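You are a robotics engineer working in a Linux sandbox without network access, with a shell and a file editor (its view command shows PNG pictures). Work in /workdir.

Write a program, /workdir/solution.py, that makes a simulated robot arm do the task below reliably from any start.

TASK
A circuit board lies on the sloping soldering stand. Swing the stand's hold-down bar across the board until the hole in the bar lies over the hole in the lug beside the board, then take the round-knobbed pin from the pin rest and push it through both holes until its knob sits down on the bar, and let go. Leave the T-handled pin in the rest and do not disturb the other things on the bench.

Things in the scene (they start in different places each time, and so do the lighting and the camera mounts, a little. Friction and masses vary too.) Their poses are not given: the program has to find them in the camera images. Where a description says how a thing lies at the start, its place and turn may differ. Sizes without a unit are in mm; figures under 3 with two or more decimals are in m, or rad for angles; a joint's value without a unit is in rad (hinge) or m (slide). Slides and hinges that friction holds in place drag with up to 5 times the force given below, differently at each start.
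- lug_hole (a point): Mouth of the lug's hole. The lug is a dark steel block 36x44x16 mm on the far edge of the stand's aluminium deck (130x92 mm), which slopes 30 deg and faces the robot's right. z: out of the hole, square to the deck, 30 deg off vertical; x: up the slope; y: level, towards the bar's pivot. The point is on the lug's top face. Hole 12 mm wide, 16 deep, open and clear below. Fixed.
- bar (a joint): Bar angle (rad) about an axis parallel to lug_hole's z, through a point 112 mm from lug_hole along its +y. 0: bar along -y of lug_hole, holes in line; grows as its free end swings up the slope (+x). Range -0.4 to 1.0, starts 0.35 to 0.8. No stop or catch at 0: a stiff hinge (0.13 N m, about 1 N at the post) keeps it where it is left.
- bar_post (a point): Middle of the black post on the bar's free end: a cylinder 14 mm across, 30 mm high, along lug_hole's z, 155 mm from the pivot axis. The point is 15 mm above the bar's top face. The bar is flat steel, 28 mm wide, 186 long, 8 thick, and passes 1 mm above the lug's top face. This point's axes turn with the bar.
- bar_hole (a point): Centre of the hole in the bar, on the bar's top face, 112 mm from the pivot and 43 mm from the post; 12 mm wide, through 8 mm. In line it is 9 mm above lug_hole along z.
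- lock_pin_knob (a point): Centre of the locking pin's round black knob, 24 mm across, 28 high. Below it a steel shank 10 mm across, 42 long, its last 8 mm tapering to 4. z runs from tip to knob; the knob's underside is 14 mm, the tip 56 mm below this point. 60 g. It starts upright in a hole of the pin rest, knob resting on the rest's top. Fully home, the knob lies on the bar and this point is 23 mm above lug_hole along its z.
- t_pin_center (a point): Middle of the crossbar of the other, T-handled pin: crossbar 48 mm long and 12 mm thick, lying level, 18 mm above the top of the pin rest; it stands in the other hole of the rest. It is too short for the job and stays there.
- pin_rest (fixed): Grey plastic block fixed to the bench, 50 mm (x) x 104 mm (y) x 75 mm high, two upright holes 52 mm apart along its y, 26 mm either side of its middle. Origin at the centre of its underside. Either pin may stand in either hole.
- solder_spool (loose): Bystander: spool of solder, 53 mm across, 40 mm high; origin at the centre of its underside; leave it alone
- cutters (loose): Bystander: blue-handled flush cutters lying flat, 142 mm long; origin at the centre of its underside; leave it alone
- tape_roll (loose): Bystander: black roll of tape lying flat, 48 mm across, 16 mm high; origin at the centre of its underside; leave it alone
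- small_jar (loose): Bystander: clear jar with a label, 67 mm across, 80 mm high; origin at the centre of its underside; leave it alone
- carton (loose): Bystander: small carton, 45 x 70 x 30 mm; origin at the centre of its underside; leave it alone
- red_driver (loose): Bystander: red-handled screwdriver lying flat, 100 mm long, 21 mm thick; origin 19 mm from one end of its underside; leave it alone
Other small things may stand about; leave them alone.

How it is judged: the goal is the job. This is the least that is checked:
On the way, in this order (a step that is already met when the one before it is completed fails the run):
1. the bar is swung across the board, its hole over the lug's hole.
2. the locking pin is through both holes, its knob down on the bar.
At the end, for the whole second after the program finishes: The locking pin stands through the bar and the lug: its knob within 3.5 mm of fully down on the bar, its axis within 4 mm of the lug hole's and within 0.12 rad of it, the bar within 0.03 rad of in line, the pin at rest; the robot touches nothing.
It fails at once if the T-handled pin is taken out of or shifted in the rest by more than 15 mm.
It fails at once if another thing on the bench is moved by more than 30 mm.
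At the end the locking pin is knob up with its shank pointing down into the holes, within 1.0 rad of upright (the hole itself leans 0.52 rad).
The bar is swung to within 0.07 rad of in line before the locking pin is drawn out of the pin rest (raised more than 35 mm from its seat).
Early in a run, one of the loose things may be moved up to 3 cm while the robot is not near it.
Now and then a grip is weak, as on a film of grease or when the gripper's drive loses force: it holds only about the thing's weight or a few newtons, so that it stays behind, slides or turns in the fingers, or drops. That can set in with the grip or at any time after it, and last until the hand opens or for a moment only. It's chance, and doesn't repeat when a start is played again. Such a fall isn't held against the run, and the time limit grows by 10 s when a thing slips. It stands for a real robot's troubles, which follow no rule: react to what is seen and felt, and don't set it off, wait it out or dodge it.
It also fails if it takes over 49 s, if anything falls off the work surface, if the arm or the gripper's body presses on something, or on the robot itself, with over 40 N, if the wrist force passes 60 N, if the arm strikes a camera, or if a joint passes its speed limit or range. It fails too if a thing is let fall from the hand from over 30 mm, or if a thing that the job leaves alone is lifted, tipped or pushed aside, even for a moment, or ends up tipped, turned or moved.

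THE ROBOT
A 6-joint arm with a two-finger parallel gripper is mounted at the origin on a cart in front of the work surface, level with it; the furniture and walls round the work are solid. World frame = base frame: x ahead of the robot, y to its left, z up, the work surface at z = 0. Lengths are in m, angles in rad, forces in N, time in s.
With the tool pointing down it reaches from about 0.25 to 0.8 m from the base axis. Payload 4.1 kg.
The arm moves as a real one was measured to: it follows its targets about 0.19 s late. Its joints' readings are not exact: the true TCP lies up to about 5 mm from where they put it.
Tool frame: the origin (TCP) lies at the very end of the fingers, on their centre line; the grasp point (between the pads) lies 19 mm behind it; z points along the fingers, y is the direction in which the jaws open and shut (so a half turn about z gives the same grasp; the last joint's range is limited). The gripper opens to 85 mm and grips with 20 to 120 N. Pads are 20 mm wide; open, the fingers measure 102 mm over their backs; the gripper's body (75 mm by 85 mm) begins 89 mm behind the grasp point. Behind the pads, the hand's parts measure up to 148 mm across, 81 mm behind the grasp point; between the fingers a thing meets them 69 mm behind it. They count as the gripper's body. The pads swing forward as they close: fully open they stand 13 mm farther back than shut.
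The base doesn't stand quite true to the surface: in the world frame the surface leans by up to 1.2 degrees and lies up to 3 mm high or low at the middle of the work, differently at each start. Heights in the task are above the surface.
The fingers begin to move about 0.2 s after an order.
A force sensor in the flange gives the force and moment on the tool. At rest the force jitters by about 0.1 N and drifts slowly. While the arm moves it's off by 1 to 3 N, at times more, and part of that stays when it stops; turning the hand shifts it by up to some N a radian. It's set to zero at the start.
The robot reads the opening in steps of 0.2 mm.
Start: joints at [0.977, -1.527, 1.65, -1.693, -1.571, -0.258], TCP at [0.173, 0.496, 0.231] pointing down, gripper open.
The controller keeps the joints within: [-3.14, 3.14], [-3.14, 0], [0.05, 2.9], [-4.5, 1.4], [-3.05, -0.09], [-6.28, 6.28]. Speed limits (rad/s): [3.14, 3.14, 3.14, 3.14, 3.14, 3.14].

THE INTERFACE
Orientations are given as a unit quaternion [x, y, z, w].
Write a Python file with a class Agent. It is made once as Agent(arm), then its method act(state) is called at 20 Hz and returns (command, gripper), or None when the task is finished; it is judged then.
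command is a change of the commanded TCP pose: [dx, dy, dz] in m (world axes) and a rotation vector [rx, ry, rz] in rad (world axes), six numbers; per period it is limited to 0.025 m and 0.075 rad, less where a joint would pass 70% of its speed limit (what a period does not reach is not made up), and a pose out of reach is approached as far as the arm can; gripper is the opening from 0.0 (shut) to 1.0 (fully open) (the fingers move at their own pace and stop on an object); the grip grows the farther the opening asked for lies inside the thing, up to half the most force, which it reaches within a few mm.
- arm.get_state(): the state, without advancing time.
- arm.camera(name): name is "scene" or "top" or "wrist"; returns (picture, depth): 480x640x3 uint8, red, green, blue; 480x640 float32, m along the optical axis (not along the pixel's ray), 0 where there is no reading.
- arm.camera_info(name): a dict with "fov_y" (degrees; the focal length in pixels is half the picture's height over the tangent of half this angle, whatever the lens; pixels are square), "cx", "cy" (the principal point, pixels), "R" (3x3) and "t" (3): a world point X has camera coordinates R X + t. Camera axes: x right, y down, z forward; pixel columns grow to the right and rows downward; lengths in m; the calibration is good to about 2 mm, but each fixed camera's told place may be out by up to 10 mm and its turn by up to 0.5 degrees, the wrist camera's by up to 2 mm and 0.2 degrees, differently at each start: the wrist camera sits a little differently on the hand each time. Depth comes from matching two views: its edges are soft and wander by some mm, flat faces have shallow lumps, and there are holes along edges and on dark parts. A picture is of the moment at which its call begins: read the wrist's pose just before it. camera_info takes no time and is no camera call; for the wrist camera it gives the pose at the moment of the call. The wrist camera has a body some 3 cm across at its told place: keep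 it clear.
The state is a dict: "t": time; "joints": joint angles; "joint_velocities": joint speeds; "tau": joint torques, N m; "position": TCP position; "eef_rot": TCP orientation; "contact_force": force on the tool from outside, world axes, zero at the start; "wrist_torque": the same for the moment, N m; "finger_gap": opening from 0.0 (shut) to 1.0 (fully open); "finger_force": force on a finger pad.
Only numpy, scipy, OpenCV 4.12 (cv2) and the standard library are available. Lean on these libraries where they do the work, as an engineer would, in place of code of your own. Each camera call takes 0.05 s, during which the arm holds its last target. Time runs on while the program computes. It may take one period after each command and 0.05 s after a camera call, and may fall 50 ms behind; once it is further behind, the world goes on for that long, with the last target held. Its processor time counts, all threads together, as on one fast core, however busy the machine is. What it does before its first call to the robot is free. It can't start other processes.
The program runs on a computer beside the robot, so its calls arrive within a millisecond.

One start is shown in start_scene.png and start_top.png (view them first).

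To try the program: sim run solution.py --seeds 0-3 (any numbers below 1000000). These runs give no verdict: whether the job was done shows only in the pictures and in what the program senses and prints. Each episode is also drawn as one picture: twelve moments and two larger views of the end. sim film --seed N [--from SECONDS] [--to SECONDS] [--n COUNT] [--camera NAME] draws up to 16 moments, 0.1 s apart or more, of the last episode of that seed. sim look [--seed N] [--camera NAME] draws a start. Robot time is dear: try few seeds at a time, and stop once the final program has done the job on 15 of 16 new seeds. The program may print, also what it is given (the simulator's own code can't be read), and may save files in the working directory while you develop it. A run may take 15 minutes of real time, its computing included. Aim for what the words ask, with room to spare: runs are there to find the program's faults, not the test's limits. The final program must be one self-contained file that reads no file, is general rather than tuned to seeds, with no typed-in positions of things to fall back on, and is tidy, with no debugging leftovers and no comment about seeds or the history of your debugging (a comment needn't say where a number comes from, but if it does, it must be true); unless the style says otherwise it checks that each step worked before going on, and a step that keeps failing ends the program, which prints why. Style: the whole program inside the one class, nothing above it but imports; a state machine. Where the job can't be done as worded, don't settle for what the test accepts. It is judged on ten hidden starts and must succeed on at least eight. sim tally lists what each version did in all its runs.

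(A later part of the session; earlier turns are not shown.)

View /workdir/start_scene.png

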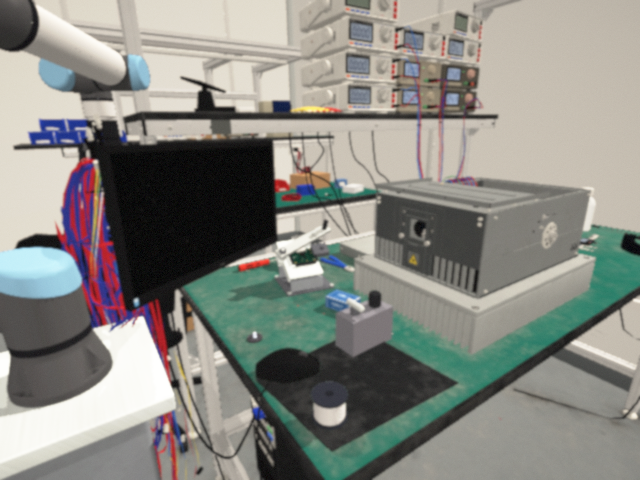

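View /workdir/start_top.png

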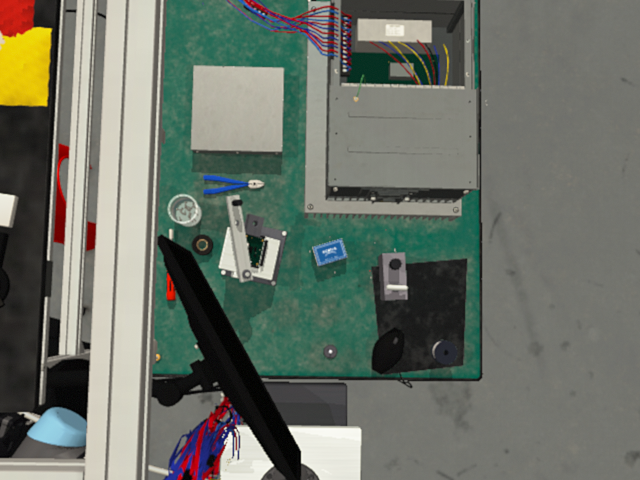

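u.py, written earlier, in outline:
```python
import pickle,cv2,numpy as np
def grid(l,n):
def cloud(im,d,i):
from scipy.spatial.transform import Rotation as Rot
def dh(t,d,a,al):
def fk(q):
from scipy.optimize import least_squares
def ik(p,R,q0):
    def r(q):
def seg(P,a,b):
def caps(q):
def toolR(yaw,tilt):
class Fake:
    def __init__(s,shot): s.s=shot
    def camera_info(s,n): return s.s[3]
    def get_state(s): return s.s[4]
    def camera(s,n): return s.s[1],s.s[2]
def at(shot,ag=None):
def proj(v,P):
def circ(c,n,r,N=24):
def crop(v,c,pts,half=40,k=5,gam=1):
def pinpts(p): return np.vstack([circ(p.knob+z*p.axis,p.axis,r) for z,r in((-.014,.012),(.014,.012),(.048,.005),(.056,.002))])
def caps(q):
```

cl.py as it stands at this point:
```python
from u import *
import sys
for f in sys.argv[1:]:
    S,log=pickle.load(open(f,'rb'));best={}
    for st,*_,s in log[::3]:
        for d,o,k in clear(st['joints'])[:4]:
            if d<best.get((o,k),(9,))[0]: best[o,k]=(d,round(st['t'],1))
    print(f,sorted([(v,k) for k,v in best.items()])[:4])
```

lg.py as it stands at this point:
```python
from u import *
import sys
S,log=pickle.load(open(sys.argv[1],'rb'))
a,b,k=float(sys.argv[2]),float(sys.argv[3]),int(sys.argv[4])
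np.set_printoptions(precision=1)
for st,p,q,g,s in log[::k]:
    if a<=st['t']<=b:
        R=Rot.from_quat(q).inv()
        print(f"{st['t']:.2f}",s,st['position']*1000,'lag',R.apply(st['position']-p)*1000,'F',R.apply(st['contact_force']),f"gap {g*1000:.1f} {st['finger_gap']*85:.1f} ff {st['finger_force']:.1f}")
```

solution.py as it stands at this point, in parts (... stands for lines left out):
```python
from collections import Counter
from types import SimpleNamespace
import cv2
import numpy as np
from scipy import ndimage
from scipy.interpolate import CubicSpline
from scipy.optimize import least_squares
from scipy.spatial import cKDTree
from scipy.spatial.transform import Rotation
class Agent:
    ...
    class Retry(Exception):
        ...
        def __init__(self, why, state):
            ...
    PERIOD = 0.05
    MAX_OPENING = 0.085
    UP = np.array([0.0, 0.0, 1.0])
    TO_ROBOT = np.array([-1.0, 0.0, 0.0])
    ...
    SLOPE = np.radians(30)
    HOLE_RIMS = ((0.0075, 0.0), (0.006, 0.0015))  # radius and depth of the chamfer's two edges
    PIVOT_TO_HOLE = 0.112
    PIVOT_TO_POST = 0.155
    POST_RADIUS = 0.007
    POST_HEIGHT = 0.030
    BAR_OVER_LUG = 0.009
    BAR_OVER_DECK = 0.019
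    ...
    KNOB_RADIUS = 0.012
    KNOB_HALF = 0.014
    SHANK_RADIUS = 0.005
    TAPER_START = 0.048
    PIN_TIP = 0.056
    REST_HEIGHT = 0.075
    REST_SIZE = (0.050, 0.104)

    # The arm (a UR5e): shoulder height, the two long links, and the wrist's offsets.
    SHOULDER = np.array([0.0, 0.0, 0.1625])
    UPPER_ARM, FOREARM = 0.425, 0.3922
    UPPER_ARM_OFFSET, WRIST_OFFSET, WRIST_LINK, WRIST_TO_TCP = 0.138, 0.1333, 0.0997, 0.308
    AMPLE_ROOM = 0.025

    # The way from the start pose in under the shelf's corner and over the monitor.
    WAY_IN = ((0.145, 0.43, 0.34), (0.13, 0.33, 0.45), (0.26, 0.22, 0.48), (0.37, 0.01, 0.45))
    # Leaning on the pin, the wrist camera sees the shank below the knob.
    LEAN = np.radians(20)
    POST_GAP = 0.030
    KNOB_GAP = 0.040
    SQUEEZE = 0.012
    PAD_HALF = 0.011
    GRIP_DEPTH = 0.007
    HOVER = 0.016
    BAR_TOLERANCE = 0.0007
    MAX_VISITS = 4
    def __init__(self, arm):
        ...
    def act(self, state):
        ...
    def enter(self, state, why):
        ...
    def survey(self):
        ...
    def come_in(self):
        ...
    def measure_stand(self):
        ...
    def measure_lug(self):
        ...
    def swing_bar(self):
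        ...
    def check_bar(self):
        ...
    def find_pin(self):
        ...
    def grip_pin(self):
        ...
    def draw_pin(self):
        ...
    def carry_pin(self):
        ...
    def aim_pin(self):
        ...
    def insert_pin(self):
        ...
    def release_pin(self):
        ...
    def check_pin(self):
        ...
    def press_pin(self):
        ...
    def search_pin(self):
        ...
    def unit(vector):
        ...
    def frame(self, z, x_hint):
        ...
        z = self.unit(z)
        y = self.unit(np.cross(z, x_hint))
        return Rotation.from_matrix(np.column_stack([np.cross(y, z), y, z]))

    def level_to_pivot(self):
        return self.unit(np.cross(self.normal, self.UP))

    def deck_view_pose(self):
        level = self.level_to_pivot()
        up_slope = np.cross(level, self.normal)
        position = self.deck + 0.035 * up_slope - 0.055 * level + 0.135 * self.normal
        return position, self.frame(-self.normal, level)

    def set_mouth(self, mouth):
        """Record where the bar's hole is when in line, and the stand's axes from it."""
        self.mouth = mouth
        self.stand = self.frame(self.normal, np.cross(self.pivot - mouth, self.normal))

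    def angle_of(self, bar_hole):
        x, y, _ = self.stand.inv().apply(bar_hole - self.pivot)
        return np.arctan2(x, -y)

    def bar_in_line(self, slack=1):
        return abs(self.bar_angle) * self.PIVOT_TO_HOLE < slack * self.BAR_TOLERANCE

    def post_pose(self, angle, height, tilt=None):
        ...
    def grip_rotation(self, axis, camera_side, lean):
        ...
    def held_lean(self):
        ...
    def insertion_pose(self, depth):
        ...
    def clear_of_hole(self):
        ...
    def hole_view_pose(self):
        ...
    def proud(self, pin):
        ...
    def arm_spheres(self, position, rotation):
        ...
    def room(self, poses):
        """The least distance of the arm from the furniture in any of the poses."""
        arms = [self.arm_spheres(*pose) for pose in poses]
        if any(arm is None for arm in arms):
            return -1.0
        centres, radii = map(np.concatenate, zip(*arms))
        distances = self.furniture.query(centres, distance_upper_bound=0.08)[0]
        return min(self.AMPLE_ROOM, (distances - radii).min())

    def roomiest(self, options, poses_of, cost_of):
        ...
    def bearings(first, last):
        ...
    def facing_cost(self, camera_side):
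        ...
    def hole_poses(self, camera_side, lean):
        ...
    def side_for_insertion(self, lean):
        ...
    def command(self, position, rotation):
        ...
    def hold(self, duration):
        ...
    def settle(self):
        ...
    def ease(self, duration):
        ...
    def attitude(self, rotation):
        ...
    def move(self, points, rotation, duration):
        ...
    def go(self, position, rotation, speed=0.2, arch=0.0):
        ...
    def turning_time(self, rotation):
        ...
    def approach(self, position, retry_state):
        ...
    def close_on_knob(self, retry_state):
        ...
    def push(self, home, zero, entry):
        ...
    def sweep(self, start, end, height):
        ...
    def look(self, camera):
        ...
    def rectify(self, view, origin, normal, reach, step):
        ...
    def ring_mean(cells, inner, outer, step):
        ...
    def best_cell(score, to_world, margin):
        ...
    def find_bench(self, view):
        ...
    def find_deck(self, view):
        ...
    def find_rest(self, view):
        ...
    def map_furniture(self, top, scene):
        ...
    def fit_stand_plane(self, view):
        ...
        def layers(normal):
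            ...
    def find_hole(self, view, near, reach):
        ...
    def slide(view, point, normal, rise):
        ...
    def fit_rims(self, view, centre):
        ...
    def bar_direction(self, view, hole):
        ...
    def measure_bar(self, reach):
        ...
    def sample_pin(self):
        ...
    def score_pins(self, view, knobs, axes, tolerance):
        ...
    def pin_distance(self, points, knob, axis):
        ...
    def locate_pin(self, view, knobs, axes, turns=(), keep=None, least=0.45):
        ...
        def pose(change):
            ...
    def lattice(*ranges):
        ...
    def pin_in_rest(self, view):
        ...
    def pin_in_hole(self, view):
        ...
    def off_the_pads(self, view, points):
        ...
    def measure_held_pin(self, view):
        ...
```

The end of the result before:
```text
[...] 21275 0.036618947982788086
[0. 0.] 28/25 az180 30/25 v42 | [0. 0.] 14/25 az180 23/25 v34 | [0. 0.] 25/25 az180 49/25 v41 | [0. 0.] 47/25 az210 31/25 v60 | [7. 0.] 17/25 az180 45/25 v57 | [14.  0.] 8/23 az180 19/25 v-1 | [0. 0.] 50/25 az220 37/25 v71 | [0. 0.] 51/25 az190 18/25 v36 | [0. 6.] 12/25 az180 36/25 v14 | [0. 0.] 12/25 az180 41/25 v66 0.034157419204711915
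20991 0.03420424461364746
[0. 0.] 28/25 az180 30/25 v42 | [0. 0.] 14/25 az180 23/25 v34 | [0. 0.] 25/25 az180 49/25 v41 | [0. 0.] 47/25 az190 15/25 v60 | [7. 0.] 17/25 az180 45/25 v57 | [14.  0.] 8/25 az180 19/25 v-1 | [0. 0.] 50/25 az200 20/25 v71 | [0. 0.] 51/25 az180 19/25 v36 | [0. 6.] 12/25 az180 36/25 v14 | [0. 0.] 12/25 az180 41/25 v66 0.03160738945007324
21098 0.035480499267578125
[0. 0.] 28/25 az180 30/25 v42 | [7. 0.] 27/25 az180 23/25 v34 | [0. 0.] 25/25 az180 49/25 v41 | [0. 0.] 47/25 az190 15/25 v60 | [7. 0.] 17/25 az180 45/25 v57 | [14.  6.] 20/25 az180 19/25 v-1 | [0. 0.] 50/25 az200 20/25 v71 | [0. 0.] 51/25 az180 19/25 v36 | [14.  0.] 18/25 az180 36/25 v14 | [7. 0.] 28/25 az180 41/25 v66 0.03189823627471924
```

```bash
cd /workdir; cat > t6.py <<'E'
from u import *
L=[]
for i in range(0,6):
    cp=pickle.load(open(f'd/cap{i}.pkl','rb'))
    ag,v=at(('top',*cp['top'],cp['st']));_,v2=at(('scene',*cp['scene'],cp['st']),ag);ag.find_bench(v);T=ag.map_furniture(v,v2).data
    im=np.full((600,600,3),255,np.uint8);px=lambda p:(int(300-(p[1]-.03)*3000),int(560-(p[0]-.08)*3000))
    for vv,col in((v,(255,180,0)),(v2,(0,200,0))):
        P=vv.points[vv.valid];P=P[(P[:,2]>.3)&(P[:,2]<.42)&(P[:,0]<.3)]
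        for p in P: cv2.circle(im,px(p),1,col,-1)
    for p in T[T[:,2]>.3]: cv2.circle(im,px(p),3,(0,0,255),-1)
    R,lo,hi=BOX['mon'];cv2.polylines(im,[np.array([px(np.array([a,b,0])@R) for a,b in((lo[0],lo[1]),(hi[0],lo[1]),(hi[0],hi[1]),(lo[0],hi[1]))])],True,0)
    L.append(im);print(T[T[:,0]<.3][:,2].max())
cv2.imwrite('d/a.png',grid(L,3))
E
python3 t6.py
```

View /workdir/d/a.png

```text
0.384
0.392
0.392
0.4
0.384
0.392
```

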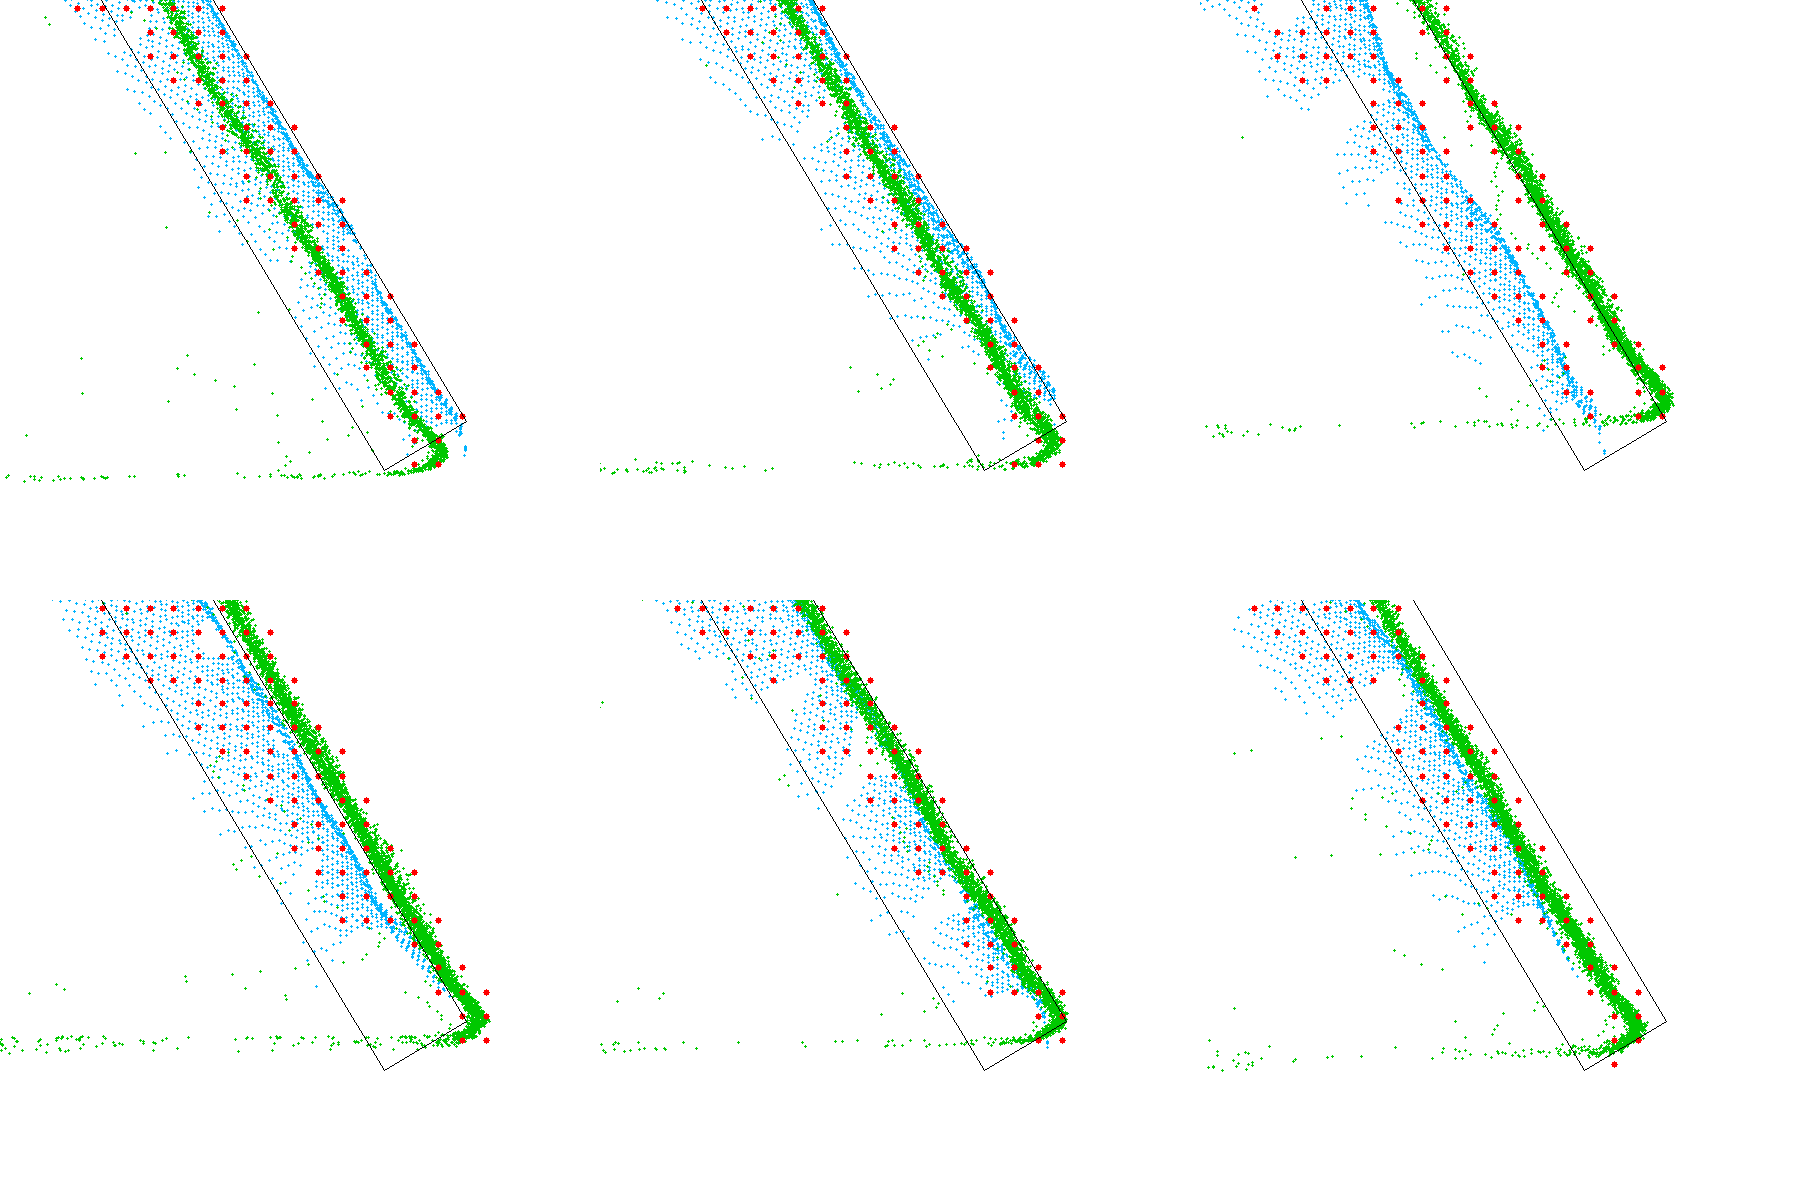

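```bash
cd /workdir; python3 - <<'E'
s=open('solution.py').read()
def rep(a,b,n=1):
    global s
    assert a in s,a
    s=s.replace(a,b,n)
def between(a,b,new):
    global s
    i=s.index(a);j=s.index(b,i);s=s[:i]+new+s[j:]
rep("AMPLE_ROOM = 0.025","AMPLE_ROOM = 0.04")
rep("distance_upper_bound=0.08","distance_upper_bound=0.1")
between("    def deck_view_pose","    def set_mouth",'''    def deck_view_pose(self):
        """A pose from which the wrist camera sees the whole stand, nearly square on."""
        level = self.level_to_pivot()
        target = self.deck + 0.035 * np.cross(level, self.normal) - 0.055 * level

        def pose(lean):
            rotation = self.grip_rotation(-self.normal, level, lean)
            return target - rotation.apply([0, 0, 0.135]), rotation

        return pose(self.roomiest(np.radians([0, 6, 12]), lambda lean: [pose(lean)],
                                  lambda lean: 0.03 * lean))

''')
open('solution.py','w').write(s)
E
cat > droptail.py <<'E'

_Dev=Agent
class Agent(_Dev):
    _t0=None;_n=0
    def act(s,st):
        r=super().act(st)
        if s.state=='carry_pin' and s._t0 is None:
            s._t0=st['t']+np.random.default_rng().uniform(0.0,1.5)
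        if r is not None and s._t0 is not None and st['t']>s._t0 and s._n<3:
            if s._n==0: print('INDUCED DROP',round(st['t'],2),st['position'].round(3))
            s._n+=1; return r[0],0.028/0.085
        return r
E
cat solution.py devtail.py droptail.py > drop.py; sim run drop.py --seeds 6-9
```

```text
seed 6: ran (22.81 s, 0.06 s of it while the program computed)
  peaks (forces smoothed over 0.04 s; joint_speed as a share of its limit): {'wrist_N': 6.59, 'joint_speed': 0.54}
  printed:
    [0.1 survey] [5.0 come_in] [5.5 measure_stand bar=0.7934] [6.7 measure_lug tilt=[7. 0.]] [12.5 swing_bar bar=0.0004] [13.4 check_bar bar=0.0004] [14.7 find_pin sc=0.66] [17.0 grip_pin att=[ -7. -18. 160.] room=40] [18.3 draw_pin held=[-0.5  0.5 -6.3] 20.1 sc=0.78] INDUCED DROP 18.46 [ 0.501 -0.211  0.167]
    18.9 s, carry_pin: the pin has left the fingers
    [18.9 carry_pin att=[  6. -26. 161.] room=40] [21.4 search_pin] 
    LOG /workdir/d/run_218072710_1923.pkl weak [18.71]
seed 7: ran (22.56 s, 0.06 s of it while the program computed)
  peaks (forces smoothed over 0.04 s; joint_speed as a share of its limit): {'wrist_N': 5.17, 'joint_speed': 0.55}
  printed:
    [0.1 survey] [5.0 come_in] [5.5 measure_stand bar=0.4872] [6.7 measure_lug tilt=[0. 0.]] [11.4 swing_bar bar=0.0005] [12.3 check_bar bar=0.0007] [14.0 find_pin sc=0.69] [16.3 grip_pin att=[-16. -11. 120.] room=40] [17.7 draw_pin held=[-0.  -0.3 -6.9] 20.5 sc=0.86] INDUCED DROP 17.76 [ 0.51  -0.25   0.161]
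    18.2 s, carry_pin: the pin has left the fingers
    [18.2 carry_pin att=[-10. -15. 130.] room=40] [21.1 search_pin] 
    LOG /workdir/d/run_218072630_1924.pkl weak [18.01]
seed 8: ran (24.2 s, 0.05 s of it while the program computed)
  peaks (forces smoothed over 0.04 s; joint_speed as a share of its limit): {'wrist_N': 4.98, 'joint_speed': 0.57}
  printed:
    [0.1 survey] [5.0 come_in] [5.5 measure_stand bar=0.7459] [6.7 measure_lug tilt=[0. 0.]] [12.2 swing_bar bar=-0.0002] [13.1 check_bar bar=0.0008] [14.9 find_pin sc=0.59] [17.2 grip_pin att=[ -7. -18. 160.] room=40] [18.6 draw_pin held=[-0.8 -0.2 -6.7] 20.7 sc=0.90] INDUCED DROP 19.7 [ 0.5   -0.096  0.206]
    20.1 s, carry_pin: the pin has left the fingers
    [20.1 carry_pin att=[ 25. -30. 172.] room=40] [22.8 search_pin] 
    LOG /workdir/d/run_218072793_1928.pkl weak [19.95]
seed 9: ran (23.8 s, 0.05 s of it while the program computed)
  peaks (forces smoothed over 0.04 s; joint_speed as a share of its limit): {'wrist_N': 4.64, 'joint_speed': 0.57}
  printed:
    [0.1 survey] [5.0 come_in] [5.5 measure_stand bar=0.6715] [6.7 measure_lug tilt=[14.  0.]] [11.9 swing_bar bar=-0.0002] [12.8 check_bar bar=-0.0001] [14.2 find_pin sc=0.70] [16.6 grip_pin att=[-11. -17. 150.] room=39] [17.9 draw_pin held=[ 1.3  0.9 -2.7] 20.7 sc=0.82] [19.2 carry_pin att=[ 26. -30. 173.] room=40] INDUCED DROP 19.25 [ 0.536 -0.06   0.172]
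    19.6 s, aim_pin: cannot see the pin in the fingers
    [19.6 aim_pin held=[ 1.3  0.9 -2.7] 20.7 sc=0.82] 19.8 s, aim_pin: the pin has left the fingers
    [19.8 aim_pin held=[ 1.3  0.9 -2.7] 20.7 sc=0.82] [22.4 search_pin] 
    LOG /workdir/d/run_218072706_1926.pkl weak [17.8, 19.6]
seed 6 drawn, picture: /workdir/pics/film_16_6.png
seed 7 drawn, picture: /workdir/pics/film_16_7.png
seed 8 drawn, picture: /workdir/pics/film_16_8.png
seed 9 drawn, picture: /workdir/pics/film_16_9.png
4 run
```

```bash
cd /workdir; python3 - <<'E'
from u import *
L=[]
for f in ['218072710_1923','218072630_1924','218072793_1928','218072706_1926']:
    S,log=pickle.load(open(f'd/run_{f}.pkl','rb'))
    L+=[S[-3][1][:,:,::-1],S[-2][1][:,:,::-1],S[-1][1][:,:,::-1]]
cv2.imwrite('d/a.png',grid(L,3))
E
python3 cl.py d/run_21807*; python3 lg.py d/run_218072706_1926.pkl 16.3 19.3 2
```

View /workdir/d/a.png

```text
d/run_218072630_1924.pkl [((0.019, 0.0), ('upright', 'hand')), ((0.026, 15.8), ('mon', 'upper')), ((0.027, 1.1), ('shelf', 'hand')), ((0.028, 0.0), ('upright', 'cam'))]
d/run_218072706_1926.pkl [((0.019, 0.0), ('upright', 'hand')), ((0.025, 15.9), ('mon', 'upper')), ((0.026, 1.1), ('shelf', 'hand')), ((0.028, 0.0), ('upright', 'cam'))]
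d/run_218072710_1923.pkl [((0.019, 0.0), ('upright', 'hand')), ((0.027, 1.1), ('shelf', 'hand')), ((0.028, 0.0), ('upright', 'cam')), ((0.028, 12.0), ('mon', 'upper'))]
d/run_218072793_1928.pkl [((0.019, 0.0), ('upright', 'hand')), ((0.026, 1.1), ('shelf', 'hand')), ((0.028, 0.0), ('upright', 'cam')), ((0.031, 0.0), ('upright', 'w2'))]
16.35 grip_pin [ 567.2 -203.8   85.4] lag [-0.5 -0.  -0.4] F [ 3.6  2.8 -5.6] gap 12.0 19.2 ff 61.4
16.45 grip_pin [ 567.2 -203.8   85.4] lag [-0.5 -0.  -0.4] F [ 3.4  3.2 -5.2] gap 12.0 19.2 ff 61.4
16.55 draw_pin [ 567.2 -203.8   85.4] lag [-0.3 -0.   0.2] F [ 3.1  2.7 -5.7] gap 12.0 19.2 ff 61.4
16.65 draw_pin [ 567.1 -203.8   85.5] lag [ 1.3 -0.   4.6] F [ 2.8  3.  -3.1] gap 12.0 19.2 ff 61.4
16.75 draw_pin [ 566.8 -203.5   86.1] lag [ 4.6  0.  12.2] F [ 5.3  3.1 -0.1] gap 12.0 19.2 ff 61.2
16.85 draw_pin [ 566.8 -203.4   90.1] lag [ 7.4  0.  19.8] F [4.5 3.  0.2] gap 12.0 19.2 ff 61.2
16.95 draw_pin [ 566.9 -203.4   97.7] lag [ 9.4  0.  25.6] F [6.  2.9 0.5] gap 12.0 19.2 ff 61.2
17.05 draw_pin [ 567.2 -203.4  108.3] lag [10.4  0.  28.5] F [5.8 2.6 0.3] gap 12.0 19.2 ff 61.2
17.15 draw_pin [ 567.4 -203.3  120.8] lag [10.1  0.  28.1] F [4.6 3.2 0. ] gap 12.0 19.2 ff 61.2
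17.25 draw_pin [ 567.7 -203.2  133.7] lag [ 8.6  0.  24.3] F [ 5.3  3.4 -0.5] gap 12.0 19.2 ff 61.2
17.35 draw_pin [ 567.8 -203.1  145.6] lag [ 6.2  0.  17.6] F [ 4.8  1.7 -0.1] gap 12.0 19.2 ff 61.2
17.45 draw_pin [ 567.9 -203.   155. ] lag [3.2 0.  9.4] F [ 4.2  2.6 -1.4] gap 12.0 19.2 ff 61.2
17.55 draw_pin [ 568.  -202.9  160.8] lag [1.3 0.  3.9] F [ 4.2  2.6 -1. ] gap 12.0 19.2 ff 61.2
17.65 draw_pin [ 567.9 -202.8  163.3] lag [0.5 0.  1.5] F [ 4.6  2.7 -0.7] gap 12.0 19.2 ff 61.2
17.75 draw_pin [ 567.8 -202.8  164.3] lag [0.2 0.  0.6] F [ 4.8  2.9 -0.4] gap 12.0 19.2 ff 61.1
17.85 draw_pin [ 567.8 -202.8  164.6] lag [0.1 0.  0.2] F [ 4.5  3.2 -0.6] gap 12.0 23.1 ff 7.7
18.00 carry_pin [ 567.8 -202.7  164.8] lag [-0.6 -1.5  2.5] F [ 4.8  2.9 -0.5] gap 12.0 18.2 ff 65.4
18.10 carry_pin [ 567.7 -202.4  165.1] lag [-2.4 -6.2  9.1] F [5.3 2.8 0.1] gap 12.0 18.2 ff 65.4
18.20 carry_pin [ 567.2 -200.   167.2] lag [ -4.9 -13.1  16.9] F [4.9 3.1 0.4] gap 12.0 18.2 ff 65.5
18.30 carry_pin [ 565.9 -194.7  172.2] lag [ -7.9 -21.7  22.9] F [4.5 3.9 0.2] gap 12.0 18.2 ff 65.5
18.40 carry_pin [ 563.8 -186.   180. ] lag [-12.2 -31.1  24.3] F [3.9 3.  0.2] gap 12.0 18.2 ff 65.6
18.50 carry_pin [ 560.6 -173.6  189.7] lag [-18.3 -40.2  19.3] F [ 4.3  3.3 -0.3] gap 12.0 18.2 ff 65.6
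18.60 carry_pin [ 556.  -157.4  199.1] lag [-25.  -46.    7.9] F [ 3.4  3.8 -0.1] gap 12.0 18.2 ff 65.6
18.70 carry_pin [ 549.9 -137.6  205.7] lag [-28.2 -44.3  -7. ] F [ 2.7  3.5 -0.4] gap 12.0 18.2 ff 65.6
18.80 carry_pin [ 543.  -115.7  207.4] lag [-25.8 -33.8 -20.4] F [ 3.9  3.3 -1.4] gap 12.0 18.2 ff 65.6
18.90 carry_pin [537.5 -95.2 203.5] lag [-19.7 -19.  -27.9] F [ 4.4  6.3 -1.1] gap 12.0 18.2 ff 65.5
19.00 carry_pin [534.9 -79.1 194.9] lag [-13.6  -7.6 -27.4] F [ 5.5  4.9 -1. ] gap 12.0 18.2 ff 65.5
19.10 carry_pin [534.7 -68.3 184.4] lag [ -8.4  -2.1 -20.6] F [ 5.3  4.3 -1.1] gap 12.0 18.2 ff 65.5
19.20 aim_pin [535.6 -61.7 175. ] lag [ -4.   -0.6 -10.9] F [ 5.8  3.9 -1.7] gap 12.0 18.2 ff 65.5
19.30 aim_pin [536.5 -58.2 169.1] lag [-1.5 -0.3 -4.5] F [ 4.3  4.3 -1.1] gap 12.0 18.2 ff 65.5
```

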